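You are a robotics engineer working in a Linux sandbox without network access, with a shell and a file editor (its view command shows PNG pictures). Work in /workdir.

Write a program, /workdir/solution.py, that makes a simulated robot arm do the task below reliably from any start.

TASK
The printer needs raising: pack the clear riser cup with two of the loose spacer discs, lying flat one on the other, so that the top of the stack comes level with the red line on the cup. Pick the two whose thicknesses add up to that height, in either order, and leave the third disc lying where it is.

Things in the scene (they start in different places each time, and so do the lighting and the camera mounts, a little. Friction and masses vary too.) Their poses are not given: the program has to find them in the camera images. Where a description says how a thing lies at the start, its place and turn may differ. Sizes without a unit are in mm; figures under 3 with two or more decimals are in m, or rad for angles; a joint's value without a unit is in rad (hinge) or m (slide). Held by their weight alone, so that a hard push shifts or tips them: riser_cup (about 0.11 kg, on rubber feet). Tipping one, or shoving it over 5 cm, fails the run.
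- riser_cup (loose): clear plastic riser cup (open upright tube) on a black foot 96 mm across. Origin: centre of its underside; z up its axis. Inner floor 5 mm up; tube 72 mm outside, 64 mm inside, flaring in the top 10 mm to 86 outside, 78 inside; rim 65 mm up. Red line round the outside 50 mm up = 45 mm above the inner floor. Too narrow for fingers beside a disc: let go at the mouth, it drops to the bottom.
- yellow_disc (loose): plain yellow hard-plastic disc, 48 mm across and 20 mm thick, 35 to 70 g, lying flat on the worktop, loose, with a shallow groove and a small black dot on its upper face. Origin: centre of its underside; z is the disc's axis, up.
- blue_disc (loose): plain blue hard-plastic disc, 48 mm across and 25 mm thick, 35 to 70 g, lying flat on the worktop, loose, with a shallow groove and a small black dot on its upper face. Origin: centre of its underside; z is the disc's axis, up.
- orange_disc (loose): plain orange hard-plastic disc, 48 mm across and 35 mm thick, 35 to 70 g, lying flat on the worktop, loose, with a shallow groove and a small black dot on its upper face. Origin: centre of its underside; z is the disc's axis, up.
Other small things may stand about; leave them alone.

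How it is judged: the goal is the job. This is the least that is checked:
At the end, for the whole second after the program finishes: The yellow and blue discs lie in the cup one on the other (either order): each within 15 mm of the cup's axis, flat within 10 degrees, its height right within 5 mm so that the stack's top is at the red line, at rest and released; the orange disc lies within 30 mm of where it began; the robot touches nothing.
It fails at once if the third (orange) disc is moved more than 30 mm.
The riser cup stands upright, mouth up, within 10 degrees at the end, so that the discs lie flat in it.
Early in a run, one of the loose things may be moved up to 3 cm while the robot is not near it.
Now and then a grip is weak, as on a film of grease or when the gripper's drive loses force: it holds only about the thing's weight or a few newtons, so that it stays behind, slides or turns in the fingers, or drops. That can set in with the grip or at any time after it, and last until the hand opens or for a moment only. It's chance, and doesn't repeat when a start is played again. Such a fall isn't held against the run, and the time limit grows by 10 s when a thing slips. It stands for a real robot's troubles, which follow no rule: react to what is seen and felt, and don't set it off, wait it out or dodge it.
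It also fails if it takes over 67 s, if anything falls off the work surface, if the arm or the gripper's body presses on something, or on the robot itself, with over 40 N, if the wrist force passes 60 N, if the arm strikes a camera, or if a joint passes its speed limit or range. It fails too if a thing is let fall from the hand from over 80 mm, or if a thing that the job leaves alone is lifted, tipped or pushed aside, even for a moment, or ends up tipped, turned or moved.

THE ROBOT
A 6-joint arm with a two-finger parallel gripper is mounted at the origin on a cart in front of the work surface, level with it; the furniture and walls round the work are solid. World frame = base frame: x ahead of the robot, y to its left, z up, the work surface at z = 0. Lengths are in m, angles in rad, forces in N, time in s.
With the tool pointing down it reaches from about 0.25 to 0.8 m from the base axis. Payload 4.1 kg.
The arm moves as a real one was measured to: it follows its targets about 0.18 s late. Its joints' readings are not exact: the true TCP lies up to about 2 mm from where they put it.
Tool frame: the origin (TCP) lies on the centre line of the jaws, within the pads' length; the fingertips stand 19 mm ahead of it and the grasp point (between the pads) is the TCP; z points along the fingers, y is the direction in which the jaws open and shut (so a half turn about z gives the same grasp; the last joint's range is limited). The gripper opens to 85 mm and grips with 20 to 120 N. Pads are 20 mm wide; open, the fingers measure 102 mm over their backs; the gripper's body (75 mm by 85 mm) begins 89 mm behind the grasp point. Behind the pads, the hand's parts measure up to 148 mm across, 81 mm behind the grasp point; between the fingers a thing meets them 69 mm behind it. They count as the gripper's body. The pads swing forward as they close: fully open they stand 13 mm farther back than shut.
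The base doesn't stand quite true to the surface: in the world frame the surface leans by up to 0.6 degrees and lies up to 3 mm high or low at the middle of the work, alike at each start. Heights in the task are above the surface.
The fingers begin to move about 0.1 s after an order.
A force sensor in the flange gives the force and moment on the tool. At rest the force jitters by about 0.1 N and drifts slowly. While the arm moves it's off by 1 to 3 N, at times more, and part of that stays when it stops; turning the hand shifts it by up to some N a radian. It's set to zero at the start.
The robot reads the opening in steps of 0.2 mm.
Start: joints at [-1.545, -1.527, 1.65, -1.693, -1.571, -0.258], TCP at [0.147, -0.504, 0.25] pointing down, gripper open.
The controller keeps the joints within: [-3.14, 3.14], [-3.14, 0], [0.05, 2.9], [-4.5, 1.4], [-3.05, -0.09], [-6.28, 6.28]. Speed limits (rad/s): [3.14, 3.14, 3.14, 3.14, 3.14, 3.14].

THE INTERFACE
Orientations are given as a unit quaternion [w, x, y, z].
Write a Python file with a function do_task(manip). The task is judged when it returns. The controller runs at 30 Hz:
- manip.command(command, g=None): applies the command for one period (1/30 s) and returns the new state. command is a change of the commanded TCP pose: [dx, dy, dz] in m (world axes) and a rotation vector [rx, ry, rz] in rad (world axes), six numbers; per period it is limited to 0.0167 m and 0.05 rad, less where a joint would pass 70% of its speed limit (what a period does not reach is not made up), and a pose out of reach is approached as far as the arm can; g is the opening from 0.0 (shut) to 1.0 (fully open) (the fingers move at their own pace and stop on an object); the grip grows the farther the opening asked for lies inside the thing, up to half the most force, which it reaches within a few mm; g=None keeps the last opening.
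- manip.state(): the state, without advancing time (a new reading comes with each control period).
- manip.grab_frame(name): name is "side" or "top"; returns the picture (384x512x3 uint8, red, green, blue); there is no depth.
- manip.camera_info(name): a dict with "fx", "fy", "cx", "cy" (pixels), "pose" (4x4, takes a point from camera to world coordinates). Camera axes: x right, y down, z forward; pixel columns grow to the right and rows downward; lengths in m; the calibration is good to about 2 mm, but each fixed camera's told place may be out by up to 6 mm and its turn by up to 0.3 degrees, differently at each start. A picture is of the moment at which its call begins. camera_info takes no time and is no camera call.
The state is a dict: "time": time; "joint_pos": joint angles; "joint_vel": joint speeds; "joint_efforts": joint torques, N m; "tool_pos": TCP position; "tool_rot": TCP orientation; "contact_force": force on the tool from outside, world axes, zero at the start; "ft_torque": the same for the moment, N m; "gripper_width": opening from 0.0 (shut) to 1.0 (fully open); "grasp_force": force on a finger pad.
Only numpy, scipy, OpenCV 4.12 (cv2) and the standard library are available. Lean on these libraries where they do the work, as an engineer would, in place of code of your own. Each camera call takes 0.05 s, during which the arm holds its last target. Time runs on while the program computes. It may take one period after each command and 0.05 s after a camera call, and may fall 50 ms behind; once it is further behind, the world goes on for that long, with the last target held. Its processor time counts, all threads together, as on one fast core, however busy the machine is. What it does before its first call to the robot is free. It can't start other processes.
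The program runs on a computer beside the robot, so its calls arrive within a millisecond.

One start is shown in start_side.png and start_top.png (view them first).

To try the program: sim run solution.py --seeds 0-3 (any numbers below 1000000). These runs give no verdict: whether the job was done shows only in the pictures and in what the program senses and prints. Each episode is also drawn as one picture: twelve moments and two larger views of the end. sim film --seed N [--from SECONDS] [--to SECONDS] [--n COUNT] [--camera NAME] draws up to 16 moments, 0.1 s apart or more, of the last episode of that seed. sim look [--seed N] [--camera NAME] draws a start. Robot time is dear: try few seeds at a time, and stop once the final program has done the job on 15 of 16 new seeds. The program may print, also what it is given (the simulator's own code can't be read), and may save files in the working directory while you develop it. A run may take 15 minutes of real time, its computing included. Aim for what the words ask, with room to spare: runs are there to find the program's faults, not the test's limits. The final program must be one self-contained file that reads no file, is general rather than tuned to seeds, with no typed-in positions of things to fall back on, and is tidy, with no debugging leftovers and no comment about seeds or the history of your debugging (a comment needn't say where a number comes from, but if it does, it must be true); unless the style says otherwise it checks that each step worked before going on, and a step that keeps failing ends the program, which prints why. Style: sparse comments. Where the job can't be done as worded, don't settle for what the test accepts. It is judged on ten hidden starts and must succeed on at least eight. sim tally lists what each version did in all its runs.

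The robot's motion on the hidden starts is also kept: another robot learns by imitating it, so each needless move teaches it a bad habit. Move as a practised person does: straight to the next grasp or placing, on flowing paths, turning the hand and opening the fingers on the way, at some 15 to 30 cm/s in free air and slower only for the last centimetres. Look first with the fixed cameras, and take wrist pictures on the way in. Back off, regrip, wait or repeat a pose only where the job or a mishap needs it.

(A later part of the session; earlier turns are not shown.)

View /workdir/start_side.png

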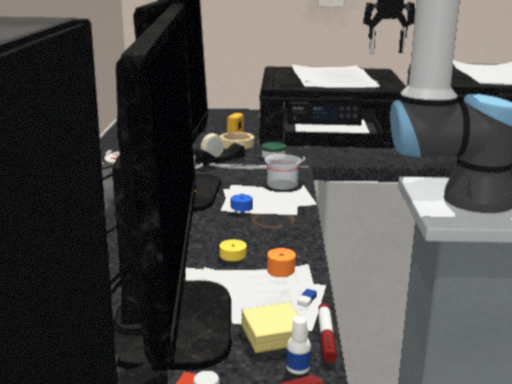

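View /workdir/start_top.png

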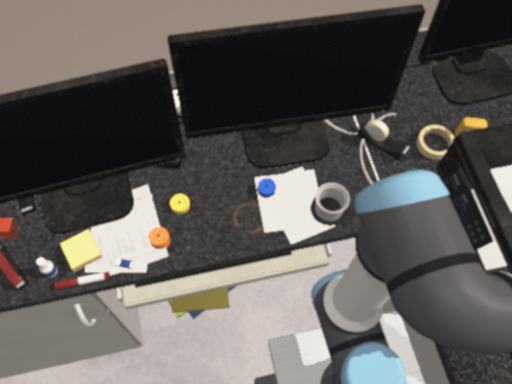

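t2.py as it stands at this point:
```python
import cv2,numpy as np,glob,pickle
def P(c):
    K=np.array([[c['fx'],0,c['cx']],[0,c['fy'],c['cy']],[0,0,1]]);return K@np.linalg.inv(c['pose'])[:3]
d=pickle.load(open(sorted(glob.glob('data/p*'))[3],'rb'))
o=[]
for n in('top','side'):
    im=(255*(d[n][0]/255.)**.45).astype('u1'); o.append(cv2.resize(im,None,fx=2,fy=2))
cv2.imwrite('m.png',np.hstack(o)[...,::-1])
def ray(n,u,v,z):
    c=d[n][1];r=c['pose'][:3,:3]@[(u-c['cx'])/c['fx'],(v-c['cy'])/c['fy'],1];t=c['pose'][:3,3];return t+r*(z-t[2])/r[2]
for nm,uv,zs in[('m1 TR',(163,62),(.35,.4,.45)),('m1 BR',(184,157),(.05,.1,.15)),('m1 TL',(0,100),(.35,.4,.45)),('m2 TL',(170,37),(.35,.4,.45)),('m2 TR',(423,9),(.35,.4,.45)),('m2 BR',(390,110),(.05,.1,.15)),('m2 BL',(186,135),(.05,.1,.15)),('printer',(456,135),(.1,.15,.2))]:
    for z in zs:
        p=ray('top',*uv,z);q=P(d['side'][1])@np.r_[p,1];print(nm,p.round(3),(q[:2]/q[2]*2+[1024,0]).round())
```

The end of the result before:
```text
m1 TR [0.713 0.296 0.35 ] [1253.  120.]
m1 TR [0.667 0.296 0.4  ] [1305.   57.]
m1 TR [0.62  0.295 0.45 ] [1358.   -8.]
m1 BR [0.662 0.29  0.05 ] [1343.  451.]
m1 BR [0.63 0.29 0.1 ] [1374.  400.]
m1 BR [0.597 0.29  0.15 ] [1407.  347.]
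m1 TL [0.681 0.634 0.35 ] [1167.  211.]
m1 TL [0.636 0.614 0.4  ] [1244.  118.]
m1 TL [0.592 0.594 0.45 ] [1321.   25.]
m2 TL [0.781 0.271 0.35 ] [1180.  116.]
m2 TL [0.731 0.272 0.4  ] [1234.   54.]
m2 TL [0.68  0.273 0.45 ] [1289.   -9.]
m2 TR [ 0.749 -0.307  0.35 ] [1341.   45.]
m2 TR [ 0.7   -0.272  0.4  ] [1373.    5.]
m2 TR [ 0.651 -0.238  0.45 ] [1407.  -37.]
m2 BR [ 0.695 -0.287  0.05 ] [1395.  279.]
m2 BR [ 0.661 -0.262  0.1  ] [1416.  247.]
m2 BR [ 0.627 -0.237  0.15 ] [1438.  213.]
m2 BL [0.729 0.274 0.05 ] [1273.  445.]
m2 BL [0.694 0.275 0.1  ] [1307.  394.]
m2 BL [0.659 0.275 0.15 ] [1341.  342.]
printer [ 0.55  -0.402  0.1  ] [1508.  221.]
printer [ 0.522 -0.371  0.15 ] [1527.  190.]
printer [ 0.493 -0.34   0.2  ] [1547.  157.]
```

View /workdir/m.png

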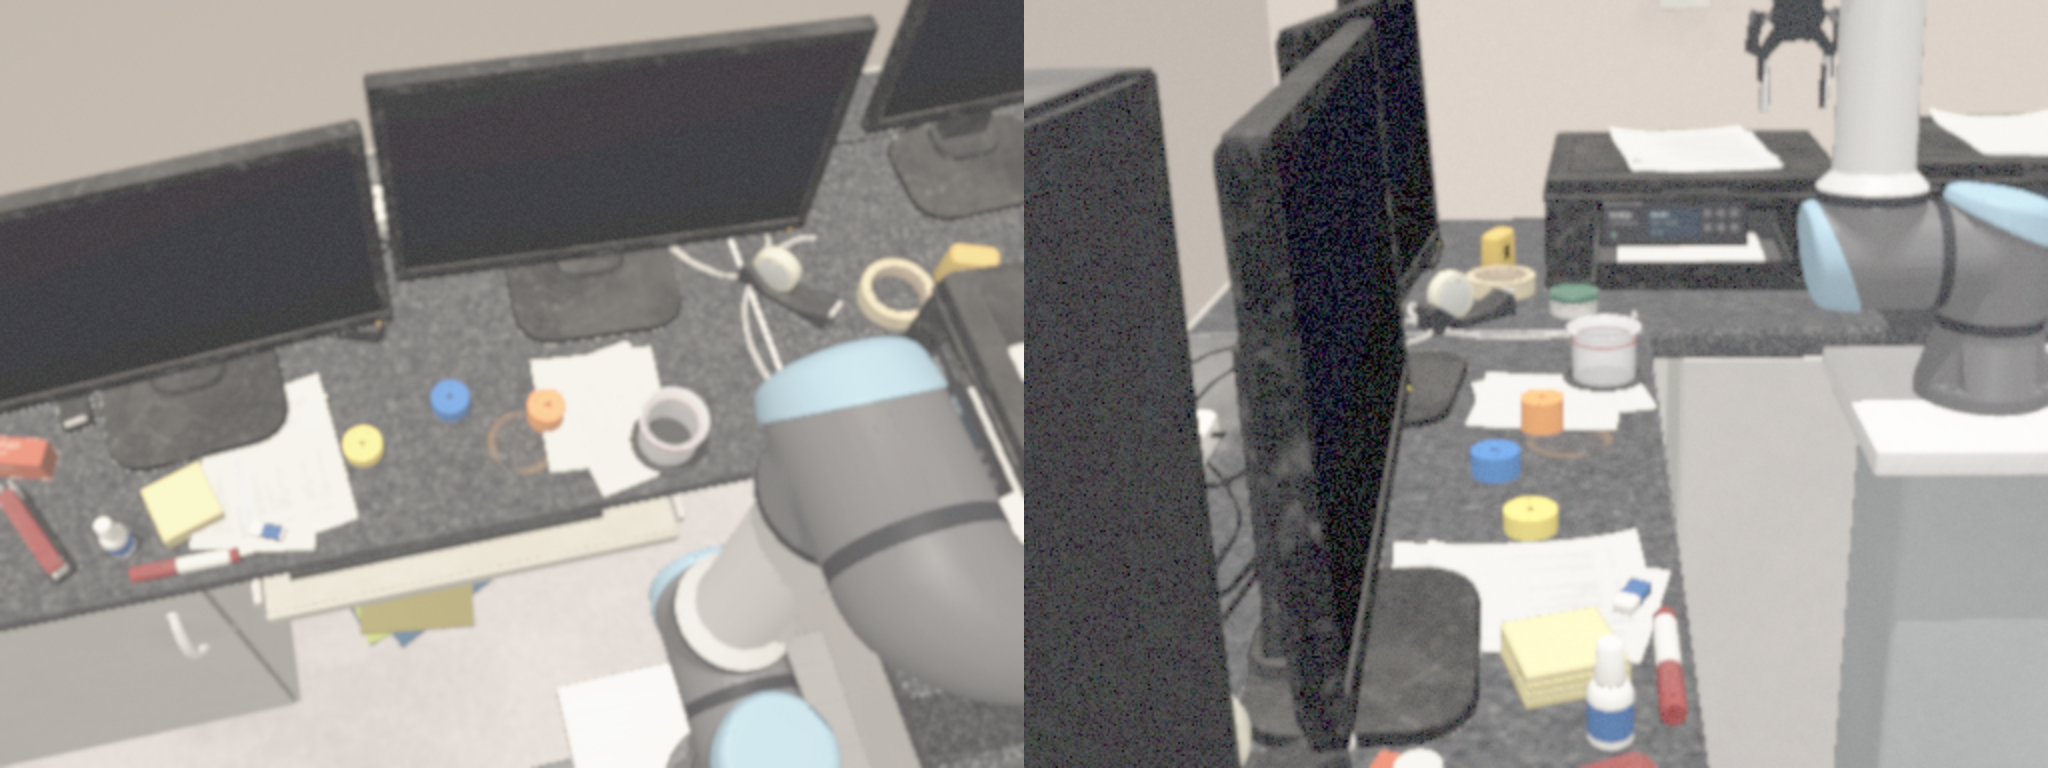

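```bash
cd /workdir; cat >> t2.py <<'E'
print()
for nm,a,b in[('led1',(379,323),(1409,387)),('led2',(790,229),(1441,243)),('m1 top',(360,138),(1376,22)),('printer',(936,281),(1547,180))]:
    a=(np.array(a)-.5)/2;b=(np.array(b)-[1024.5,.5])/2
    X=cv2.triangulatePoints(P(d['top'][1]),P(d['side'][1]),a,b)[:,0];X/=X[3];q=P(d['side'][1])@X;print(nm,X.round(3),q[:2]/q[2]-b)
print(ray('side',(1355-1024)/2,372,.10),ray('side',(1262-1024)/2,72,.43),ray('top',0,205,.10))
E
python3 t2.py | tail -5
cat > vision.py <<'E'
"""Pack the riser cup to its red line with the two spacer discs that add up to that height."""
from itertools import combinations

import cv2
import numpy as np
from scipy.interpolate import BSpline
from scipy.ndimage import gaussian_filter1d
from scipy.optimize import least_squares
from scipy.spatial.transform import Rotation, Slerp

cv2.setNumThreads(1)

DISC_R = 0.024
THICKNESS = {"yellow": 0.020, "blue": 0.025, "orange": 0.035}
HUE = {"yellow": (20, 38), "blue": (102, 122), "orange": (4, 19)}
CHROMA = {"yellow": (0.3, 0.7, -1.0), "blue": (-1.0, 0.0, 1.0), "orange": (1.0, -0.5, -0.5)}
CUP_FLOOR, CUP_LINE, CUP_RIM = 0.005, 0.050, 0.065
CUP_R, CUP_RIM_R, CUP_FOOT_R = 0.036, 0.043, 0.048
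REACH = (0.25, 0.80)
UP = np.array([0.0, 0.0, 1.0])


# ---------------------------------------------------------------- pictures

def circle(radius, z=0.0, n=48):
    a = np.linspace(0, 2 * np.pi, n, endpoint=False)
    return np.c_[radius * np.cos(a), radius * np.sin(a), np.full(n, z)]


def unit(v):
    return v / (np.linalg.norm(v, axis=-1, keepdims=True) + 1e-12)


def sample(image, uv):
    return cv2.remap(image, uv.astype(np.float32), None, cv2.INTER_LINEAR)


def outward_normals(loop):
    normals = unit(np.roll(loop, -1, 0) - np.roll(loop, 1, 0))[:, ::-1] * [1, -1]
    return normals * np.sign(np.sum(normals * (loop - loop.mean(0))))


def in_reach(p):
    r = np.hypot(p[..., 0], p[..., 1])
    return (r > REACH[0]) & (r < REACH[1]) & (p[..., 0] > 0)


class Camera:
    def __init__(self, info):
        self.K = np.array([[info["fx"], 0, info["cx"]], [0, info["fy"], info["cy"]], [0, 0, 1]])
        self.told = np.array(info["pose"])
        self.correct(np.zeros(6))

    def correct(self, error):
        self.origin = self.told[:3, 3] + error[:3]
        self.M = self.K @ (cv2.Rodrigues(error[3:])[0] @ self.told[:3, :3]).T

    def project(self, points):
        h = (points - self.origin) @ self.M.T
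        return h[..., :2] / h[..., 2:]

    def on_plane(self, uv, z):
        ray = np.linalg.solve(self.M, np.r_[uv, 1.0])
        return self.origin + ray * (z - self.origin[2]) / ray[2]


def disc_outline(cam, name, centre, turn=np.eye(3), n=64):
    half = THICKNESS[name] / 2
    rims = np.r_[circle(DISC_R, -half), circle(DISC_R, half)] @ turn.T + centre
    hull = cv2.convexHull(cam.project(rims).astype(np.float32))[:, 0]
    hull = np.r_[hull, hull[:1]]
    s = np.r_[0, np.cumsum(np.linalg.norm(np.diff(hull, axis=0), axis=1))]
    at = np.linspace(0, s[-1], n, endpoint=False)
    return np.c_[np.interp(at, s, hull[:, 0]), np.interp(at, s, hull[:, 1])]


def colour_mask(image, name, saturation=100):
    hsv = cv2.cvtColor(image, cv2.COLOR_RGB2HSV)
    return cv2.inRange(hsv, (HUE[name][0], saturation, 45), (HUE[name][1], 255, 255))


def fit_outline(chroma, outline):
    """Slide an outline onto the colour's edge: (pixel shift, which outline points lie on it)."""
    normals = outward_normals(outline)
    shift = np.zeros(2)
    for span, tolerance in ((6, 3.0), (3, 1.0), (2, 0.5)):
        steps = np.arange(-span - 1, span + 1.1, 0.25)
        profiles = sample(chroma, (outline + shift)[:, None] + steps[:, None] * normals[:, None])
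        fall = -4 * gaussian_filter1d(profiles, 2.5, axis=1, order=1, mode="nearest")
        peak = fall.argmax(1)
        offset, strength = steps[peak], fall.max(1)
        found = (strength > 12) & (np.abs(offset) <= span)
        step = np.zeros(2)
        for _ in range(6):
            miss = offset - normals @ step
            weighted = normals.T * found / (1 + (miss / tolerance) ** 2) ** 2
            step = np.linalg.solve(weighted @ normals + 0.05 * np.eye(2), weighted @ offset)
        shift += step
    return shift, found & (np.abs(miss) < 0.9)


def chroma_image(image, name):
    return cv2.transform(image.astype(np.float32), np.array([CHROMA[name]]))


def find_disc(cam, image, name, surface=0.0):
    """Blobs shaped like the disc lying flat: a list of (quality, pixel of its centre)."""
    z = surface + THICKNESS[name] / 2
    chroma = chroma_image(image, name)
    _, _, stats, centroids = cv2.connectedComponentsWithStats(colour_mask(image, name))
    found = []
    for area, uv in zip(stats[1:, cv2.CC_STAT_AREA], centroids[1:]):
        if not 40 < area < 1500:
            continue
        centre = cam.on_plane(uv, z)
        if in_reach(centre):
            shift, on_edge = fit_outline(chroma, disc_outline(cam, name, centre))
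            found.append((on_edge.mean(), uv + shift))
    return sorted(found, key=lambda f: -f[0])


def red_lines(image):
    """Thin red features, with the tint of the light taken out."""
    rgb = image.astype(np.float32)
    sparse = rgb[::6, ::6].reshape(-1, 3)
    sparse = sparse[sparse[:, 1] > 40]
    tint = np.median(sparse[:, 0] / sparse[:, 1])
    redness = cv2.GaussianBlur(rgb[..., 0] - min(tint, 1.04) * rgb[..., 1], (0, 0), 0.7)
    return 6 * np.tanh((redness - cv2.medianBlur(redness, 5)) / 6)


def find_cup(cam, image, surface=0.0, near=None):
    """The best match to the cup's red ring: (quality, pixel of the ring's centre)."""
    z = surface + CUP_LINE
    lines = red_lines(image)
    cell = 0.002
    corner, size = ((0.2, -0.6), (300, 600)) if near is None else (near[:2] - 0.11, (110, 110))
    plane = np.c_[[cell, 0, 0], [0, cell, 0], np.r_[corner, z] - cam.origin]
    plan = cv2.warpPerspective(lines, cam.M @ plane, size, flags=cv2.INTER_LINEAR | cv2.WARP_INVERSE_MAP)
    ring = np.exp(-((np.hypot(*np.mgrid[-21:22, -21:22]) - CUP_R / cell) / 0.8) ** 2)
    match = cv2.filter2D(plan, -1, ring / ring.sum(), borderType=cv2.BORDER_CONSTANT)
    centre = np.r_[corner + cell * np.array(cv2.minMaxLoc(match)[3]), z]
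    shifts = np.mgrid[-1.5:1.51:0.1, -1.5:1.51:0.1].reshape(2, -1).T
    scores = sample(lines, cam.project(centre + circle(CUP_R, n=96)) + shifts[:, None]).mean(1)
    return scores.max(), cam.project(centre) + shifts[scores.argmax()]
E
cat > t3.py <<'E'
from vision import *
import glob,pickle,time
rows=[]
for f in sorted(glob.glob('data/p*')):
    d=pickle.load(open(f,'rb'));r=[]
    for nm in list(THICKNESS)+['cup']:
      for n in('top','side'):
        im,c=d[n];cam=Camera(c);t=time.time()
        if nm=='cup':
            q,uv=find_cup(cam,im);p=cam.on_plane(uv,.05);o=cam.project(p+circle(CUP_R));ex=find_cup(cam,d[n+'2'])[1]-uv,find_cup(cam,im,near=p+[0,.2,0])[0]
        else:
            F=find_disc(cam,im,nm);q,uv=F[0];p=cam.on_plane(uv,THICKNESS[nm]/2);o=disc_outline(cam,nm,p);ex=[round(a[0],2) for a in F[1:]]
        print(nm,n,round(q,2),(p*1000).round(1),ex,round(time.time()-t,3))
        u,v=uv.astype(int)-28;z=cv2.resize(im[v:v+56,u:u+56],None,fx=4,fy=4,interpolation=cv2.INTER_CUBIC)
        for a in((o-[u,v]+.5)*4).astype(int): z[a[1],a[0]]=(0,255,0)
        r.append(z)
    rows.append(np.hstack(r))
cv2.imwrite('m.png',np.vstack(rows)[...,::-1])
E
python3 t3.py
```

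View /workdir/m.png

```text
led1 [0.602 0.28  0.111 1.   ] [-1.46128929 -0.89815214]
led2 [ 0.633 -0.264  0.107  1.   ] [-1.3983532  -0.90944345]
m1 top [0.614 0.266 0.426 1.   ] [-1.21447731 -0.96586438]
printer [ 0.495 -0.386  0.161  1.   ] [-0.00874525 -0.00524678]
[0.56138396 0.79602119 0.1       ] [0.5609035  0.87540326 0.43      ] [0.58774738 0.73593714 0.1       ]
yellow top 0.88 [544.3 158.7  10. ] [np.float64(0.3), np.float64(0.14)] 0.004
yellow side 1.0 [541.1 177.   10. ] [np.float64(0.25)] 0.003
blue top 0.92 [568.4 273.2  12.5] [] 0.001
blue side 1.0 [565.9 289.6  12.5] [np.float64(0.12), np.float64(0.11), np.float64(0.0)] 0.003
orange top 0.7 [455.2 375.4  17.5] [np.float64(0.41)] 0.002
orange side 0.61 [456.  390.6  17.5] [] 0.001
cup top 3.19 [502.3 -93.   50. ] (array([0., 0.]), np.float32(1.4351791)) 0.021
cup side 4.26 [502.7 -74.8  50. ] (array([0.2, 0. ]), np.float32(0.42733964)) 0.02
yellow top 0.81 [451.6 206.3  10. ] [np.float64(0.31), np.float64(0.16)] 0.003
yellow side 1.0 [447.5 194.3  10. ] [np.float64(0.22)] 0.002
blue top 0.72 [408.6 350.4  12.5] [np.float64(0.12)] 0.002
blue side 0.7 [407.6 345.8  12.5] [np.float64(0.23), np.float64(0.08)] 0.003
orange top 0.56 [444.   69.2  17.5] [] 0.001
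orange side 0.98 [441.5  45.1  17.5] [] 0.001
cup top 2.7 [433.1 -58.   50. ] (array([0., 0.]), np.float32(1.3126396)) 0.02
cup side 4.04 [428. -84.  50.] (array([0. , 0.1]), np.float32(1.3624535)) 0.02
yellow top 0.92 [438.6 338.3  10. ] [np.float64(0.3), np.float64(0.16)] 0.003
yellow side 0.81 [440.8 326.9  10. ] [np.float64(0.23)] 0.002
blue top 0.67 [535.6 369.8  12.5] [] 0.001
blue side 0.61 [540.  362.2  12.5] [np.float64(0.12), np.float64(0.09)] 0.003
orange top 0.81 [433.7 149.7  17.5] [np.float64(0.36), np.float64(0.14)] 0.003
orange side 0.91 [435.  136.8  17.5] [np.float64(0.02)] 0.002
cup top 3.29 [489.9  28.8  50. ] (array([0., 0.]), np.float32(1.7136917)) 0.019
cup side 4.67 [493.3  10.   50. ] (array([0.1, 0. ]), np.float32(1.2317085)) 0.018
yellow top 1.0 [497.6 328.5  10. ] [np.float64(0.3), np.float64(0.16)] 0.003
yellow side 1.0 [489.9 344.1  10. ] [np.float64(0.23)] 0.002
blue top 1.0 [536.  207.9  12.5] [np.float64(0.12)] 0.002
blue side 1.0 [528.6 225.9  12.5] [np.float64(0.12), np.float64(0.11)] 0.002
orange top 0.89 [495.   92.5  17.5] [np.float64(0.39)] 0.002
orange side 0.75 [489.7 109.8  17.5] [] 0.001
cup top 3.05 [426.7 -50.7  50. ] (array([0., 0.]), np.float32(1.436133)) 0.018
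cup side 4.33 [421.5 -34.7  50. ] (array([0., 0.]), np.float32(1.1451463)) 0.018
```

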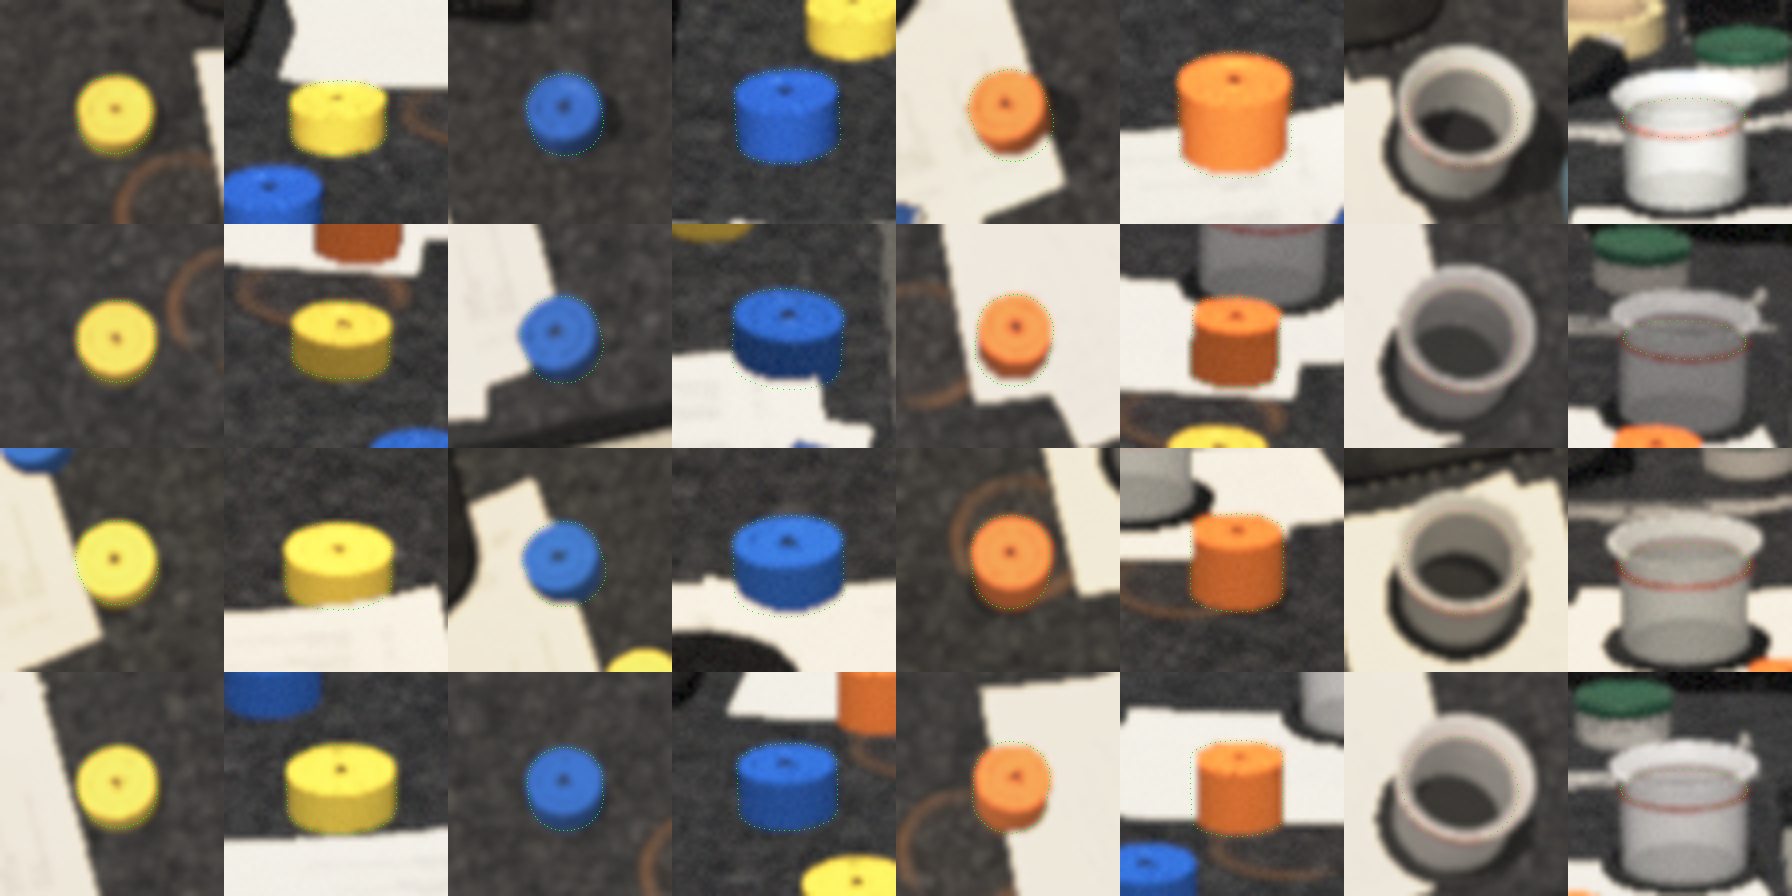

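```bash
cd /workdir; cat > touch.py <<'E'
import numpy as np,pickle
from scipy.spatial.transform import Rotation as R
def do_task(m):
    s=m.state();c=s['tool_pos'].copy()
    def go(p,rot=np.zeros(3),g=None,v=.2):
        nonlocal c
        p=np.array(p);n=int(max(np.linalg.norm(p-c)/v,.5)*30);u=np.linspace(0,1,n+1);u=np.diff(3*u*u-2*u**3)
        for d in u: m.command(np.r_[(p-c)*d,rot*d],g)
        c=p
    go([.42,-.22,.22],np.array([0,0,1.287]),48/85)
    go([.53,-.1,.12])
    last=None
    for x,y,w in[(.53,-.1,48),(.57,.03,48),(.40,.08,48),(.41,.38,48),(.44,.25,48),(.44,.25,0),(.44,.25,85)]:
        if last!=(x,y):
            go([c[0],c[1],.11 if y<.1 else .07]);go([x,y,c[2]])
        last=(x,y)
        go([x,y,.027 if w<80 else .017],g=w/85) if w<80 else (go([x,y,.03],g=1.),go([x,y,.03]),go([x,y,.016]))
        for i in range(12): s=m.command(np.zeros(6))
        f0=s['contact_force'][2];e=s['tool_pos']-c;L=[]
        for i in range(120):
            s=m.command([0,0,-.0002,0,0,0]);c[2]-=.0002;L.append((round(s['tool_pos'][2]*1e3,2),round(s['contact_force'][2]-f0,1)))
            if L[-1][1]>3:break
        m.command([0,0,.003,0,0,0]);c[2]+=.003
        print(x,y,w,(e*1e3).round(2),np.array(L[-3:]).tolist(),s['gripper_width']*85)
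E
sim run touch.py --seeds 0
for s in $(seq 20 59); do sim look --seed $s --camera top; done > looks.txt
cat > t4.py <<'E'
from vision import *
import glob,pickle
d=pickle.load(open(sorted(glob.glob('data/p*'))[3],'rb'));ref,c=d['top'];cam=Camera(c)
S=cv2.SIFT_create(contrastThreshold=.01);k0,d0=S.detectAndCompute(ref,None);A=[]
for i,l in enumerate(open('looks.txt')):
    im=cv2.imread(l.split()[1])[...,::-1].copy();k,dd=S.detectAndCompute(im,None)
    M=[a for a,b in cv2.BFMatcher().knnMatch(dd,d0,k=2) if a.distance<.75*b.distance and 110<k0[a.trainIdx].pt[1]<300]
    H,_=cv2.findHomography(np.float32([k[a.queryIdx].pt for a in M]),np.float32([k0[a.trainIdx].pt for a in M]),cv2.RANSAC,1.5)
    cam=Camera(c);cam.M=np.linalg.inv(H)@cam.M
    P=[cam.on_plane(find_disc(cam,im,n)[0][1],THICKNESS[n]/2)[:2] for n in THICKNESS];q,uv=find_cup(cam,im);P=np.array(P+[cam.on_plane(uv,.05)[:2]])*1e3
    D=np.linalg.norm(P[:,None]-P,axis=2)+np.eye(4)*999
    print(20+i,P.round().astype(int).tolist(),round(q,1),int(D[:3,:3].min()),int(D[3].min()));A.append(P)
print(np.min(A,0),np.max(A,0))
E
python3 t4.py
```

```text
seed 0: ran (28.23 s)
  peaks (forces smoothed over 0.04 s; joint_speed as a share of its limit): {'wrist_N': 15.74, 'joint_speed': 0.22}
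  printed:
    0.53 -0.1 48 [-0.02  0.01  0.38] [[21.85, 0.1], [21.65, 1.4], [21.55, 7.7]] 47.88565573770491
    0.57 0.03 48 [-0.03  0.01  0.38] [[20.85, -0.0], [20.66, 0.0], [20.49, 5.6]] 47.88565573770491
    0.4 0.08 48 [-0.02  0.    0.39] [[20.05, 0.2], [19.85, 0.2], [19.72, 10.3]] 48.1215456674473
    0.41 0.38 48 [-0.02 -0.01  0.21] [[17.86, -0.5], [17.66, -0.4], [17.47, 3.9]] 47.88565573770491
    0.44 0.25 48 [-0.03 -0.    0.2 ] [[18.86, -0.2], [18.66, -0.1], [18.46, 3.9]] 47.88565573770491
    0.44 0.25 0 [ 0.    0.   -0.02] [[21.45, 0.5], [21.26, 0.6], [21.07, 6.5]] 0.0
    0.44 0.25 85 [-0.01 -0.    0.07] [[8.46, 0.1], [8.26, -0.0], [8.06, 4.7]] 84.92037470725994
seed 0 drawn, picture: /workdir/pics/film_5_0.png
1 run
20 [[458, 10], [508, 328], [454, 174], [455, -151]] 2.4 163 160
21 [[489, 226], [469, 30], [417, 190], [449, -70]] 3.1 80 101
22 [[485, 254], [481, 86], [477, 254], [555, -402]] 2.7 7 493
23 [[492, 190], [508, 297], [443, 348], [452, -144]] 2.6 82 336
24 [[517, 352], [429, 276], [509, 351], [448, -91]] 2.3 7 367
25 [[478, 341], [479, 248], [439, 45], [502, -66]] 3.3 92 127
26 [[547, 324], [481, 428], [505, 100], [465, -140]] 2.1 122 243
27 [[498, 120], [416, 334], [490, 374], [499, -29]] 3.2 84 148
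28 [[488, 207], [422, 278], [532, 127], [444, -108]] 2.7 90 250
29 [[457, 127], [526, 210], [455, 304], [515, -121]] 3.7 108 254
30 [[432, 337], [523, 193], [469, 268], [491, -117]] 3.5 77 311
31 [[537, 352], [524, 157], [496, 82], [556, -402]] 2.3 80 487
32 [[431, 176], [451, 305], [516, 219], [457, 55]] 3.0 95 124
33 [[548, 290], [588, 222], [475, 120], [453, -48]] 3.4 78 169
34 [[529, 35], [478, 320], [499, 216], [460, -85]] 3.1 105 137
35 [[470, 315], [443, 4], [436, 171], [478, -93]] 3.0 148 103
36 [[428, 195], [508, 43], [450, 353], [439, -112]] 2.9 159 169
37 [[459, 223], [525, 328], [460, 395], [501, 6]] 4.0 93 221
38 [[495, 16], [554, 273], [477, 219], [474, -108]] 3.1 94 125
39 [[453, 297], [438, 127], [480, 370], [504, -65]] 3.9 77 203
40 [[493, 207], [557, 133], [509, 353], [443, -52]] 2.9 97 216
41 [[414, 317], [482, 95], [510, 193], [509, -57]] 2.7 102 153
42 [[583, 162], [425, 255], [441, 358], [514, -20]] 3.1 103 194
43 [[496, 314], [487, -27], [449, 379], [441, -120]] 3.4 80 103
44 [[484, 298], [468, 96], [422, 376], [438, -4]] 3.2 99 104
45 [[428, 263], [577, 199], [512, 89], [482, -141]] 3.4 127 232
46 [[499, 81], [430, 178], [480, 372], [556, -402]] 2.7 119 486
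47 [[584, 151], [451, 233], [508, 71], [492, -57]] 3.2 110 129
48 [[498, 92], [449, 222], [621, 156], [461, -131]] 3.2 138 225
49 [[498, 288], [519, 109], [421, 362], [485, -142]] 2.3 106 252
50 [[509, 225], [489, 114], [427, -21], [497, -100]] 3.2 112 105
51 [[434, -16], [466, 387], [474, 246], [439, -134]] 2.9 141 117
52 [[449, 306], [462, 392], [449, 137], [440, 0]] 3.8 87 137
53 [[500, 110], [563, 240], [425, 178], [467, -51]] 3.1 100 164
54 [[542, 326], [472, 21], [481, 384], [502, -133]] 3.4 84 157
55 [[458, 359], [413, 113], [494, 255], [502, -10]] 3.2 109 151
56 [[486, 306], [564, 184], [519, 47], [428, -42]] 3.4 144 127
57 [[522, 34], [410, 249], [466, 181], [513, -146]] 3.4 87 181
58 [[499, 11], [425, 210], [498, 353], [522, -147]] 3.6 160 159
59 [[536, 273], [480, 171], [400, 357], [485, -127]] 4.0 116 298
[[ 413.63271509  -15.96634794]
 [ 410.28631648  -26.70482041]
 [ 399.94102685  -20.78439927]
 [ 428.         -402.        ]] [[584.22406606 358.51295682]
 [587.86082409 427.64162154]
 [620.68461321 394.84247378]
 [556.          54.55020103]]
```

```bash
cd /workdir; cat > solution.py <<'E'
"""Pack the riser cup to its red line with the two spacer discs that add up to that height."""
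from itertools import combinations, product

import cv2
import numpy as np
from scipy.interpolate import BSpline
from scipy.linalg import block_diag
from scipy.ndimage import gaussian_filter1d
from scipy.spatial.transform import Rotation, Slerp

cv2.setNumThreads(1)

DISC_R = 0.024
THICKNESS = {"yellow": 0.020, "blue": 0.025, "orange": 0.035}
HUE = {"yellow": (21, 38), "blue": (102, 122), "orange": (4, 20)}
CHROMA = {"yellow": (0.0, 1.0, -1.0), "blue": (-0.5, -0.5, 1.0), "orange": (1.0, -1.0, 0.0)}
CUP_FLOOR, CUP_LINE, CUP_RIM = 0.005, 0.050, 0.065
CUP_R, CUP_RIM_R = 0.036, 0.043

REACH = (0.25, 0.80)
MONITOR_X, MONITOR_Z = 0.590, 0.090  # the screens overhang the desk beyond this x, above this z

STROKE = 0.085
TIP = 0.0164  # fingertips ahead of the TCP when a disc is held
GRIP_DEPTH = 0.013
SQUEEZE, LET_GO = 0.038, 0.066
PERIOD = 1 / 30
FAST, SLOW, ACCEL = 0.29, 0.09, 0.9

UP = np.array([0.0, 0.0, 1.0])
LINEAR_LIGHT = (np.arange(256, dtype=np.float32) / 255) ** 2.2


class Failure(Exception):
    pass


def surface(p):
    """Height of the worktop in the base frame, as touched off with the fingertips."""
    return 0.0033 + 0.002 * p[0] - 0.008 * p[1]


def unit(v):
    return v / (np.linalg.norm(v, axis=-1, keepdims=True) + 1e-12)


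def gap(a, b):
    return np.linalg.norm((a - b)[..., :2], axis=-1)


def circle(radius, z=0.0, n=48):
    a = np.linspace(0, 2 * np.pi, n, endpoint=False)
    return np.c_[radius * np.cos(a), radius * np.sin(a), np.full(n, z)]


# ---------------------------------------------------------------- pictures

class Camera:
    def __init__(self, info):
        self.K = np.array([[info["fx"], 0, info["cx"]], [0, info["fy"], info["cy"]], [0, 0, 1]])
        self.told = np.array(info["pose"])
        self.image = None
        self.correct(np.zeros(6))

    def correct(self, error):
        self.origin = self.told[:3, 3] + error[:3]
        self.M = self.K @ (cv2.Rodrigues(error[3:])[0] @ self.told[:3, :3]).T

    def project(self, points):
        h = (points - self.origin) @ self.M.T
        return h[..., :2] / h[..., 2:]

    def jacobian(self, point):
        return (self.project(point + 1e-4 * np.eye(3)) - self.project(point)).T / 1e-4

    def at_height(self, uv, height):
        ray = np.linalg.solve(self.M, np.r_[uv, 1.0])
        point = self.origin
        for _ in range(3):
            point = self.origin + ray * (surface(point) + height - self.origin[2]) / ray[2]
        return point


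def sample(image, uv):
    return cv2.remap(image, uv.astype(np.float32), None, cv2.INTER_LINEAR)


def colour_mask(image, name, saturation=90):
    hsv = cv2.cvtColor(image, cv2.COLOR_RGB2HSV)
    return cv2.inRange(hsv, (HUE[name][0], saturation, 50), (HUE[name][1], 255, 255))


def disc_outline(cam, name, centre, n=64):
    half = THICKNESS[name] / 2
    rims = np.r_[circle(DISC_R, -half), circle(DISC_R, half)] + centre
    hull = cv2.convexHull(cam.project(rims).astype(np.float32))[:, 0]
    hull = np.r_[hull, hull[:1]]
    s = np.r_[0, np.cumsum(np.linalg.norm(np.diff(hull, axis=0), axis=1))]
    at = np.linspace(0, s[-1], n, endpoint=False)
    return np.c_[np.interp(at, s, hull[:, 0]), np.interp(at, s, hull[:, 1])]


def fit_disc(cam, name, centre):
    """Slide a flat disc's outline onto its colour's edge: (share that fits, pixel of the centre)."""
    outline = disc_outline(cam, name, centre)
    normals = unit(np.roll(outline, -1, 0) - np.roll(outline, 1, 0))[:, ::-1] * [1, -1]
    shift = np.zeros(2)
    for span, tolerance in ((7, 3.0), (3, 1.0), (2, 0.7)):
        steps = np.arange(-span - 1, span + 1.1, 0.25)
        pixels = sample(cam.image, (outline + shift)[:, None] + steps[:, None] * normals[:, None])
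        chroma = np.maximum(LINEAR_LIGHT[pixels] @ CHROMA[name], 0)
        if span <= 3:  # keep the bright top face from outshining the edge of a shaded flank
            chroma = np.minimum(chroma, chroma[:, steps == -0.75 * span])
        fall = -4 * gaussian_filter1d(chroma, 2.5, axis=1, order=1, mode="nearest")
        offset = steps[fall.argmax(1)]
        found = (fall.max(1) > 0.02) & (np.abs(offset) <= span)
        step = np.zeros(2)
        for _ in range(6):
            miss = offset - normals @ step
            weighted = normals.T * found / (1 + (miss / tolerance) ** 2) ** 2
            step = np.linalg.solve(weighted @ normals + 0.05 * np.eye(2), weighted @ offset)
        shift += step
    inside = sample(cam.image, (outline + shift - 2.5 * normals)[None])
    fits = found & (np.abs(miss) < 1.0) & (colour_mask(inside, name, 70)[0] > 0)
    return fits.mean(), cam.project(centre) + shift


def find_disc(cam, name, near=None):
    """The best fit among the blobs of the disc's colour: (quality, pixel of the centre)."""
    _, _, stats, centroids = cv2.connectedComponentsWithStats(colour_mask(cam.image, name))
    area = stats[:, cv2.CC_STAT_AREA]
    fits = [(0.0, None)]
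    for uv in centroids[(area > 60) & (area < 1500)]:
        centre = cam.at_height(uv, THICKNESS[name] / 2)
        if REACH[0] < gap(centre, 0) < REACH[1] and (near is None or gap(centre, near) < 0.065):
            fits.append(fit_disc(cam, name, centre))
    return max(fits, key=lambda fit: fit[0])


def find_cup(cam, near=None):
    """The best match to the cup's red ring: (quality, pixel of the ring's centre)."""
    redness = cv2.GaussianBlur(cam.image[..., 0] - np.float32(1.04) * cam.image[..., 1], (0, 0), 0.7)
    lines = np.tanh((redness - cv2.medianBlur(redness, 5)) / 6)
    cell = 0.002
    if near is None:
        corner, size = np.array([REACH[0], -REACH[1]]), (275, 800)
    else:
        corner, size = near[:2] - 0.1, (100, 100)
    z = surface(corner + cell * np.array(size) / 2) + CUP_LINE
    plane = np.c_[[cell, 0, 0], [0, cell, 0], np.r_[corner, z] - cam.origin]
    plan = cv2.warpPerspective(lines, cam.M @ plane, size, flags=cv2.INTER_LINEAR | cv2.WARP_INVERSE_MAP)
    ring = np.exp(-((np.hypot(*np.mgrid[-21:22, -21:22]) - CUP_R / cell) / 0.8) ** 2)
    match = cv2.filter2D(plan, -1, ring, borderType=cv2.BORDER_CONSTANT)
    centre = np.r_[corner + cell * np.array(cv2.minMaxLoc(match)[3]), z]
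    shifts = np.mgrid[-1.5:1.51:0.1, -1.5:1.51:0.1].reshape(2, -1).T
    scores = sample(lines, cam.project(centre + circle(CUP_R, n=96)) + shifts[:, None]).mean(1)
    return 1.3 * scores.max(), cam.project(centre) + shifts[scores.argmax()]


class Scene:
    """Kalman filter over both cameras' pose errors, the things' places and the disc in the hand."""

    HEIGHT = {"cup": CUP_LINE, **{name: t / 2 for name, t in THICKNESS.items()}}
    SLOT = {"side": slice(0, 6), "top": slice(6, 12),
            **{name: slice(12 + 3 * i, 15 + 3 * i) for i, name in enumerate([*HEIGHT, "held"])}}
    PIXEL_NOISE = 0.4
    GOOD_FIT = 0.5

    def __init__(self, manip):
        self.manip = manip
        self.cams = {view: Camera(manip.camera_info(view)) for view in ("side", "top")}
        self.poses = {}
        self.known = set()
        self.x = np.zeros(27)
        mount = np.diag([0.003 ** 2] * 3 + [0.002 ** 2] * 3)
        self.P = block_diag(mount, mount, np.eye(15))

    def __getitem__(self, name):
        return self.x[self.SLOT[name]].copy()

    def base(self, name):
        return np.r_[self[name][:2], surface(self[name])]

    def snap(self, views=("side", "top")):
        for view in views:
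            self.poses[view] = tool_pose(self.manip.state())
            self.cams[view].image = self.manip.grab_frame(view)

    def assume(self, name, value, spread):
        slot = self.SLOT[name]
        self.x[slot] = value
        self.P[slot] = self.P[:, slot] = 0
        self.P[slot, slot] = np.diag(np.square(spread))

    def innovation(self, view, name, uv):
        cam = self.cams[view]
        origin, axes = self.poses[view] if name == "held" else (np.zeros(3), np.eye(3))
        point = origin + axes @ self[name]
        J = cam.jacobian(point)
        H = np.zeros((2, len(self.x)))
        H[:, self.SLOT[view]] = np.c_[-J, np.cross(J, point - cam.origin)]
        H[:, self.SLOT[name]] = J @ axes
        return uv - cam.project(point), H, H @ self.P @ H.T + self.PIXEL_NOISE ** 2 * np.eye(2)

    def surprising(self, name, sightings):
        checks = (self.innovation(view, name, uv) for view, uv in sightings.items())
        return any(miss @ np.linalg.solve(S, miss) > 10 for miss, _, S in checks)

    def fuse(self, name, sightings):
        for view, uv in sightings.items():
            miss, H, S = self.innovation(view, name, uv)
            gain = self.P @ H.T @ np.linalg.inv(S)
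            self.x += gain @ miss
            self.P -= gain @ S @ gain.T
            for key, cam in self.cams.items():
                cam.correct(self[key])

    def locate(self, name, anywhere=False):
        """Update a thing on the worktop from the latest pictures; False if neither shows it."""
        def search(view, near):
            cam = self.cams[view]
            return find_cup(cam, near) if name == "cup" else find_disc(cam, name, near)

        def place(view, uv):
            return self.cams[view].at_height(uv, self.HEIGHT[name])

        if anywhere:
            options = []
            for first, second in (("side", "top"), ("top", "side")):
                quality, uv = search(first, None)
                if quality > self.GOOD_FIT:
                    options.append({first: (quality, uv), second: search(second, place(first, uv))})
            fits = max(options, key=lambda o: sum(q for q, _ in o.values()), default={})
        else:
            fits = {view: search(view, self[name]) for view in self.cams}
        sightings = {view: uv for view, (quality, uv) in fits.items() if quality > self.GOOD_FIT}
        if not sightings:
            return False
        if anywhere or self.surprising(name, sightings):
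            view = "top" if "top" in sightings else "side"
            self.assume(name, place(view, sightings[view]), (0.03, 0.03, 0.0006))
        self.fuse(name, sightings)
        self.known.add(name)
        return True

    def locate_held(self, name):
        """Update where the disc sits in the hand; False if neither picture shows it level there."""
        sightings = {}
        for view, cam in self.cams.items():
            origin, axes = self.poses[view]
            quality, uv = fit_disc(cam, name, origin + axes @ self["held"])
            if quality > self.GOOD_FIT:
                sightings[view] = uv
        if self.surprising("held", sightings):
            self.assume("held", self["held"], (0.006, 0.001, 0.006))
        self.fuse("held", sightings)
        return bool(sightings)


# ---------------------------------------------------------------- motion

def tool_pose(state):
    axes = Rotation.from_quat(np.roll(state["tool_rot"], -1)).as_matrix()
    return np.array(state["tool_pos"]), axes


class Arm:
    def __init__(self, manip):
        self.manip = manip
        self.target, axes = tool_pose(manip.state())
        self.rot = Rotation.from_matrix(axes)
        self.speed = 0.0

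    @property
    def state(self):
        return self.manip.state()

    @property
    def width(self):
        return self.state["gripper_width"] * STROKE

    def empty(self):
        return self.width < 2 * DISC_R - 0.005

    def step(self, target=None, rot=None, opening=None):
        target = self.target if target is None else target
        rot = self.rot if rot is None else rot
        change = np.r_[target - self.target, (rot * self.rot.inv()).as_rotvec()]
        self.manip.command(change, None if opening is None else opening / STROKE)
        self.target, self.rot = target, rot

    def wait(self, seconds, until=lambda: False, opening=None):
        for _ in range(round(seconds / PERIOD)):
            self.step(opening=opening)
            if until():
                return True
        return False

    def arrive(self, within):
        self.wait(0.6, lambda: np.linalg.norm(self.state["tool_pos"] - self.target) < within)

    def move(self, points, rot=None, speed=FAST, end_speed=0.0, opening=None, abort=lambda: False):
        """Follow a smooth curve shaped by the points to the last one; False if aborted."""
        rot = self.rot if rot is None else rot
        points = np.array([self.target, *points])
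        k = min(2, len(points) - 1)
        knots = np.r_[[0] * k, np.linspace(0, 1, len(points) - k + 1), [1] * k]
        path = BSpline(knots, points, k)(np.linspace(0, 1, 200))
        chords = np.diff(path, axis=0)
        ds = np.linalg.norm(chords, axis=1) + 1e-9
        s = np.r_[0, np.cumsum(ds)]
        curvature = np.linalg.norm(np.diff(unit(chords), axis=0), axis=1) / ds[1:] + 1e-6
        limit = np.r_[self.speed ** 2, np.minimum(speed ** 2, ACCEL / curvature), end_speed ** 2]
        v = np.sqrt(np.min(limit + 2 * ACCEL * np.abs(s[:, None] - s), axis=1))
        t = np.r_[0, np.cumsum(2 * ds / (v[1:] + v[:-1]))]
        t *= max(1.0, 1.2 * (rot * self.rot.inv()).magnitude() / t[-1])
        turn = Slerp([0, 1], Rotation.concatenate([self.rot, rot]))
        self.speed = 0.0
        for u in np.linspace(0, 1, int(np.ceil(t[-1] / PERIOD)) + 1)[1:]:
            target = np.array([np.interp(u * t[-1], t, axis) for axis in path.T])
            self.step(target, turn(min(1.0, u * u * (3 - 2 * u))), opening)
            if abort():
                return False
        self.speed = end_speed
        return True

    def lower(self, points, rot=None, speed=SLOW):
        """Move down and arrive; on meeting something, take the load off and return False."""
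        rest = self.state["contact_force"]

        def touching():
            return np.linalg.norm(self.state["contact_force"] - rest) > 8

        if self.move(points, rot, speed, abort=touching):
            self.wait(0.5, lambda: touching() or self.state["tool_pos"][2] < self.target[2] + 0.003)
        if not touching():
            return True
        for _ in range(3):
            back = self.state["tool_pos"] + 0.01 * UP - self.target
            self.step(self.target + unit(back) * min(0.015, np.linalg.norm(back)))
        return False


def hand_points(opening):
    """Points on the outside of the hand and wrist, in the tool frame."""
    back = opening / 2 + 0.0085
    behind = np.r_[np.arange(-TIP, 0.09, 0.008), np.arange(0.089, 0.3, 0.03)]
    half_y = np.interp(behind, [0.025, 0.045, 0.081, 0.1, 0.12], [back, back + 0.014, 0.074, 0.074, 0.045])
    half_x = np.interp(behind, [0.025, 0.045], [0.011, 0.018])
    fingers = [np.c_[i * half_x, j * half_y, -behind] for i, j in product((-1, 0, 1), (-1, 1))]
    body = [circle(0.043 if b < 0.15 else 0.05, -b, 16) for b in behind[behind >= 0.089]]
    return np.vstack(fingers + body)


def plan_grasp(scene, name):
    """The plainest grasp that clears the neighbours and the monitors: (TCP, rotation, opening).

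    Jaws along y leave the pads facing the side camera, so that their centring is seen best.
    The hand leans only about the jaw axis, which keeps the disc level."""
    tips = scene.base(name) + (THICKNESS[name] - GRIP_DEPTH) * UP
    angles = np.array(list(product(range(-90, 91, 10), range(0, 31, 5))), float)
    rots = Rotation.from_euler("ZYX", np.c_[angles * [1, -1], np.full(len(angles), 180)], degrees=True)
    axes = rots.as_matrix()
    fingers = axes[:, :, 2]
    tcps = tips - TIP * fingers + fingers * [1, 1, 0] * GRIP_DEPTH / 2
    options = []
    for opening in (STROKE, 0.074):
        points = tcps[:, None] + hand_points(opening) @ axes.transpose(0, 2, 1)
        room = [np.maximum(MONITOR_X - points[..., 0], MONITOR_Z - points[..., 2]).min(1)]
        for other in scene.known - {name}:
            radius, height = (CUP_RIM_R, CUP_RIM) if other == "cup" else (DISC_R, THICKNESS[other])
            base = scene.base(other)
            room.append(np.maximum(gap(points, base) - radius, points[..., 2] - base[2] - height).min(1))
        crowding = np.sum((np.maximum(0.018 - np.array(room), 0) / 0.005) ** 2, axis=0)
        cost = crowding + (angles[:, 0] / 45) ** 2 + angles[:, 1] / 15 + (opening < STROKE)
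        best = int(cost.argmin())
        options.append((cost[best], tcps[best], rots[best], opening))
    return min(options, key=lambda option: option[0])[1:]


# ---------------------------------------------------------------- the job

def route(start, goal):
    """Points for a curve that rises clear of the cup, swings round the base and comes down on goal."""
    cruise = surface(goal) + CUP_RIM + TIP + 0.045
    points = []
    if gap(start, goal) > 0.03:
        if start[2] < cruise - 0.005:
            points.append(np.r_[start[:2], cruise])
        elif gap(start, goal) > 0.3:
            radius = min(gap(start, 0), gap(goal, 0), goal[0] + 0.03)
            points.append(np.r_[radius * unit((2 * start + goal)[:2]), start[2]])
        points.append(np.r_[goal[:2], cruise])
    return points + [goal]


def pick(arm, scene, name):
    """Grip the disc where it lies; False if that did not work."""
    tcp, rot, opening = plan_grasp(scene, name)
    hover = tcp + 0.065 * UP
    arm.move(route(arm.target, hover), rot, end_speed=SLOW, opening=opening)
    before = {thing: scene[thing] for thing in sorted(scene.known)}
    scene.snap()
    for thing in before:
        scene.locate(thing)
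    if max(gap(scene[thing], place) for thing, place in before.items()) > 0.005:
        tcp, rot, opening = plan_grasp(scene, name)
    else:
        tcp = tcp + (scene[name] - before[name]) * [1, 1, 0]
    if gap(tcp, hover) > 0.008 or (rot * arm.rot.inv()).magnitude() > 0.05:
        arm.move([tcp + 0.06 * UP, tcp + 0.05 * UP], rot, end_speed=SLOW, opening=opening)
    if not arm.lower([tcp + 0.04 * UP, tcp + 0.02 * UP, tcp], speed=0.14):
        return False
    arm.wait(1.2, lambda: arm.state["grasp_force"] > 15 or arm.empty(), opening=SQUEEZE)
    arm.wait(2 * PERIOD)
    if abs(arm.width - 2 * DISC_R) > 0.003:
        return False
    origin, axes = tool_pose(arm.state)
    centre = scene.base(name) + THICKNESS[name] / 2 * UP
    scene.assume("held", axes.T @ (centre - origin) * [1, 0, 1], (0.004, 0.0007, 0.001))
    return True


def place(arm, scene, name):
    """Carry the disc to the cup's mouth and let go; False if it was lost on the way."""
    def over_cup(underside):
        centre = scene.base("cup") + (underside + THICKNESS[name] / 2) * UP
        return centre - arm.rot.apply(scene["held"])

    high, hover = over_cup(CUP_RIM + 0.03), over_cup(CUP_RIM + 0.014)
    if not arm.move([np.r_[arm.target[:2], high[2]], high, hover], abort=arm.empty):
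        return False
    for _ in range(3):
        arm.arrive(0.006)
        scene.snap()
        scene.locate("cup")
        scene.locate_held(name)
        if arm.empty():
            return False
        pad_corner = 0.01 * abs(arm.rot.as_matrix()[2, 0])
        mouth = over_cup(CUP_RIM)
        mouth[2] = surface(mouth) + CUP_RIM + 0.002 + pad_corner - TIP * arm.rot.as_matrix()[2, 2]
        if arm.lower([np.r_[mouth[:2], hover[2] - 0.003], np.r_[mouth[:2], hover[2] - 0.012], mouth]):
            arm.wait(1.0, lambda: arm.width > 2 * DISC_R + 0.006, opening=LET_GO)
            return True
        arm.move([hover])
    raise Failure(f"the {name} disc keeps catching on the cup's rim")


def choose_discs(scene):
    depth = CUP_LINE - CUP_FLOOR
    pair = min(combinations(THICKNESS, 2), key=lambda p: abs(sum(map(THICKNESS.get, p)) - depth))
    return sorted(pair, key=THICKNESS.get, reverse=True)


def do_task(manip):
    arm, scene = Arm(manip), Scene(manip)
    scene.snap()
    for n in Scene.HEIGHT:
        assert scene.locate(n, True), n
    for n in choose_discs(scene):
        if not (pick(arm, scene, n) and place(arm, scene, n)):
            print("lost", n); arm.wait(1); scene.snap(); return
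        scene.known.discard(n)
    arm.move([arm.target + 0.06 * UP])
    scene.snap()
E
cat > wrap.txt <<'E'

import pickle, time as _t, traceback
_do = do_task; _LOG = {'f': [], 's': [], 'snaps': []}
class _M:
    def __init__(s, m): s.m = m
    def state(s): return s.m.state()
    def camera_info(s, n): return s.m.camera_info(n)
    def command(s, c, g=None):
        r = s.m.command(c, g); _LOG['s'].append((r, c, g)); return r
    def grab_frame(s, n):
        st = s.m.state(); f = s.m.grab_frame(n); _LOG['f'].append((n, st, f, _S[0].x.copy())); return f
_S = []; _Q = []
def _w(name):
    f = globals()[name]
    def g(*a, **k):
        r = f(*a, **k); _Q.append((name, round(float(r[0]), 2))); return r
    globals()[name] = g
for _n in ('find_cup', 'find_disc', 'fit_disc'): _w(_n)
_i = Scene.__init__
def _i2(s, m): _i(s, m); _S.append(s)
Scene.__init__ = _i2
def _wl(meth, key):
    f = getattr(Scene, meth)
    def g(s, name, *a, **k):
        _Q.clear(); b = s[key or name]; r = f(s, name, *a, **k)
        print('%.2f' % s.manip.state()['time'], key or '', name, r, [q for n, q in _Q if key or n != 'fit_disc'], (s[key or name] * 1e3).round(1), 'd', ((s[key or name] - b) * 1e3).round(1) if b.any() else '')
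        return r
    setattr(Scene, meth, g)
_wl('locate', None); _wl('locate_held', 'held')
def do_task(m):
    _S.clear()
    for v in _LOG.values(): v.clear()
    try: _do(_M(m))
    except Exception: traceback.print_exc()
    print('end', m.state()['time'], 'cam', (_S[0].x[:12] * 1e3).round(1))
    for i in range(15): m.command(np.zeros(6))
    for n in ('side', 'top'): _M(m).grab_frame(n)
    info = {n: m.camera_info(n) for n in ('side', 'top')}
    tag = '%06d' % (abs(info['top']['pose'][0, 3]) * 1e9 % 1e6); print('tag', tag)
    pickle.dump(dict(_LOG, info=info), open('/workdir/data/r%s.pkl' % tag, 'wb'))
E
cat > go.sh <<'E'
cat solution.py wrap.txt $2 > dev.py; sim run dev.py --seeds $1 | tee last.txt
E
cat > show.py <<'E'
import sys,pickle,re
from solution import *
rows=[]
for tag in sys.argv[1:] or re.findall(r'tag (\d+)',open('last.txt').read()):
    d=pickle.load(open(f'data/r{tag}.pkl','rb'))
    for v in('side','top'):
        r=[]
        for n,st,f,x in [a for a in d['f'] if a[0]==v][1:9]:
            c=Camera(d['info'][v]).project(st['tool_pos']-[0,0,.03])
            z=cv2.resize(cv2.getRectSubPix(f,(100,100),tuple(map(float,c.round()+.5))),(250,250),interpolation=cv2.INTER_CUBIC);cv2.putText(z,'%.1f'%st['time'],(2,14),0,.5,(0,255,0));r.append(z)
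        rows.append(np.hstack(r))
w=max(r.shape[1] for r in rows)
cv2.imwrite('m.png',np.vstack([np.pad(r,((0,0),(0,w-r.shape[1]),(0,0))) for r in rows])[...,::-1])
E
cat > t5.py <<'E'
exec(open('solution.py').read()+open('wrap.txt').read())
import glob
for f in sorted(glob.glob('data/p*')):
    d=pickle.load(open(f,'rb'))
    class M:
        state=lambda s:d['s']; camera_info=lambda s,n:d[n][1]; grab_frame=lambda s,n:d[n][0]
    s=Scene(M());s.snap();t=_t.time()
    for n in s.HEIGHT:s.locate(n,True)
    print(_t.time()-t)
    for n in s.HEIGHT: print(n,[s.innovation(v,n,(find_cup(c,s[n]) if n=='cup' else find_disc(c,n,s[n]))[1])[0].round(2) for v,c in s.cams.items()])
    for n in('blue','yellow'):
        t=_t.time();p,r,o=plan_grasp(s,n);print(p.round(3),r.as_euler('ZYX',degrees=True).round(),o,_t.time()-t)
E
python3 t5.py
```

```text
0.20  cup True [0.93, 0.69, 0.69, 0.93] [501.2 -89.   54.9] d 
0.20  yellow True [1.0, 1.0, 1.0, 1.0] [540.7 161.6  13.1] d 
0.20  blue True [1.0, 1.0, 1.0, 1.0] [565.8 276.   14.8] d 
0.20  orange True [1.0, 1.0, 1.0, 1.0] [455.2 377.4  19. ] d 
0.05049562454223633
cup [array([-0.32,  0.18]), array([0.15, 0.31])]
yellow [array([0.12, 0.19]), array([ 0.03, -0.19])]
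blue [array([0.01, 0.1 ]), array([ 0.06, -0.04])]
orange [array([ 0.06, -0.26]), array([-0.18, -0.08])]
[0.562 0.275 0.03 ] [  0. -20. 180.] 0.085 0.006321430206298828
[0.54  0.161 0.026] [-10.  -5. 180.] 0.085 0.006088972091674805
0.20  cup True [0.9, 0.59, 0.59, 0.9] [429.7 -57.7  54.7] d 
0.20  yellow True [1.0, 0.67, 0.67, 1.0] [450.4 206.7  12.5] d 
0.20  blue True [0.69, 1.0, 1.0, 0.69] [409.  352.8  13.3] d 
0.20  orange True [1.0, 1.0, 1.0, 1.0] [443.2  69.8  21.4] d 
0.04744410514831543
cup [array([-0.19, -0.36]), array([-0.11,  0.14])]
yellow [array([0.86, 0.31]), array([-0.12, -0.86])]
blue [array([-0.46,  0.31]), array([0.29, 0.62])]
orange [array([-0.22, -0.44]), array([-0.14,  0.41])]
[0.409 0.353 0.03 ] [  0.   0. 180.] 0.085 0.006033658981323242
[0.451 0.208 0.026] [  0.   0. 180.] 0.085 0.006077766418457031
0.20  cup True [1.03, 0.72, 0.72, 1.03] [490.6  28.7  54.1] d 
0.20  yellow True [0.89, 1.0, 1.0, 0.89] [438.8 337.5  11.6] d 
0.20  blue True [0.62, 0.77, 0.77, 0.62] [537.5 371.1  13.7] d 
0.20  orange True [1.0, 1.0, 1.0, 1.0] [434.1 148.8  20.6] d 
0.04711008071899414
cup [array([-0.  ,  0.08]), array([0.  , 0.09])]
yellow [array([ 0.1 , -0.08]), array([-0.11, -0.08])]
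blue [array([-0.2 ,  0.11]), array([0.21, 0.32])]
orange [array([ 0.11, -0.05]), array([-0.06, -0.16])]
[0.537 0.371 0.03 ] [  0.  -5. 180.] 0.085 0.0059053897857666016
[0.439 0.338 0.025] [  0.   0. 180.] 0.085 0.005675792694091797
0.20  cup True [0.95, 0.67, 0.67, 0.95] [422.9 -46.8  54.4] d 
0.20  yellow True [1.0, 0.7, 0.7, 1.0] [492.4 331.4  11.6] d 
0.20  blue True [1.0, 1.0, 1.0, 1.0] [530.9 212.   15. ] d 
0.20  orange True [1.0, 1.0, 1.0, 1.0] [489.4  95.6  21. ] d 
0.04586505889892578
cup [array([-0.2 , -0.09]), array([0.1, 0.2])]
yellow [array([0.22, 0.04]), array([-0.46, -1.71])]
blue [array([-0.01,  0.17]), array([ 0.1 , -0.04])]
orange [array([-0.05, -0.01]), array([0.01, 0.06])]
[0.53  0.212 0.031] [  0.  -5. 180.] 0.085 0.005917072296142578
[0.492 0.332 0.025] [  0.   0. 180.] 0.085 0.005691051483154297
```

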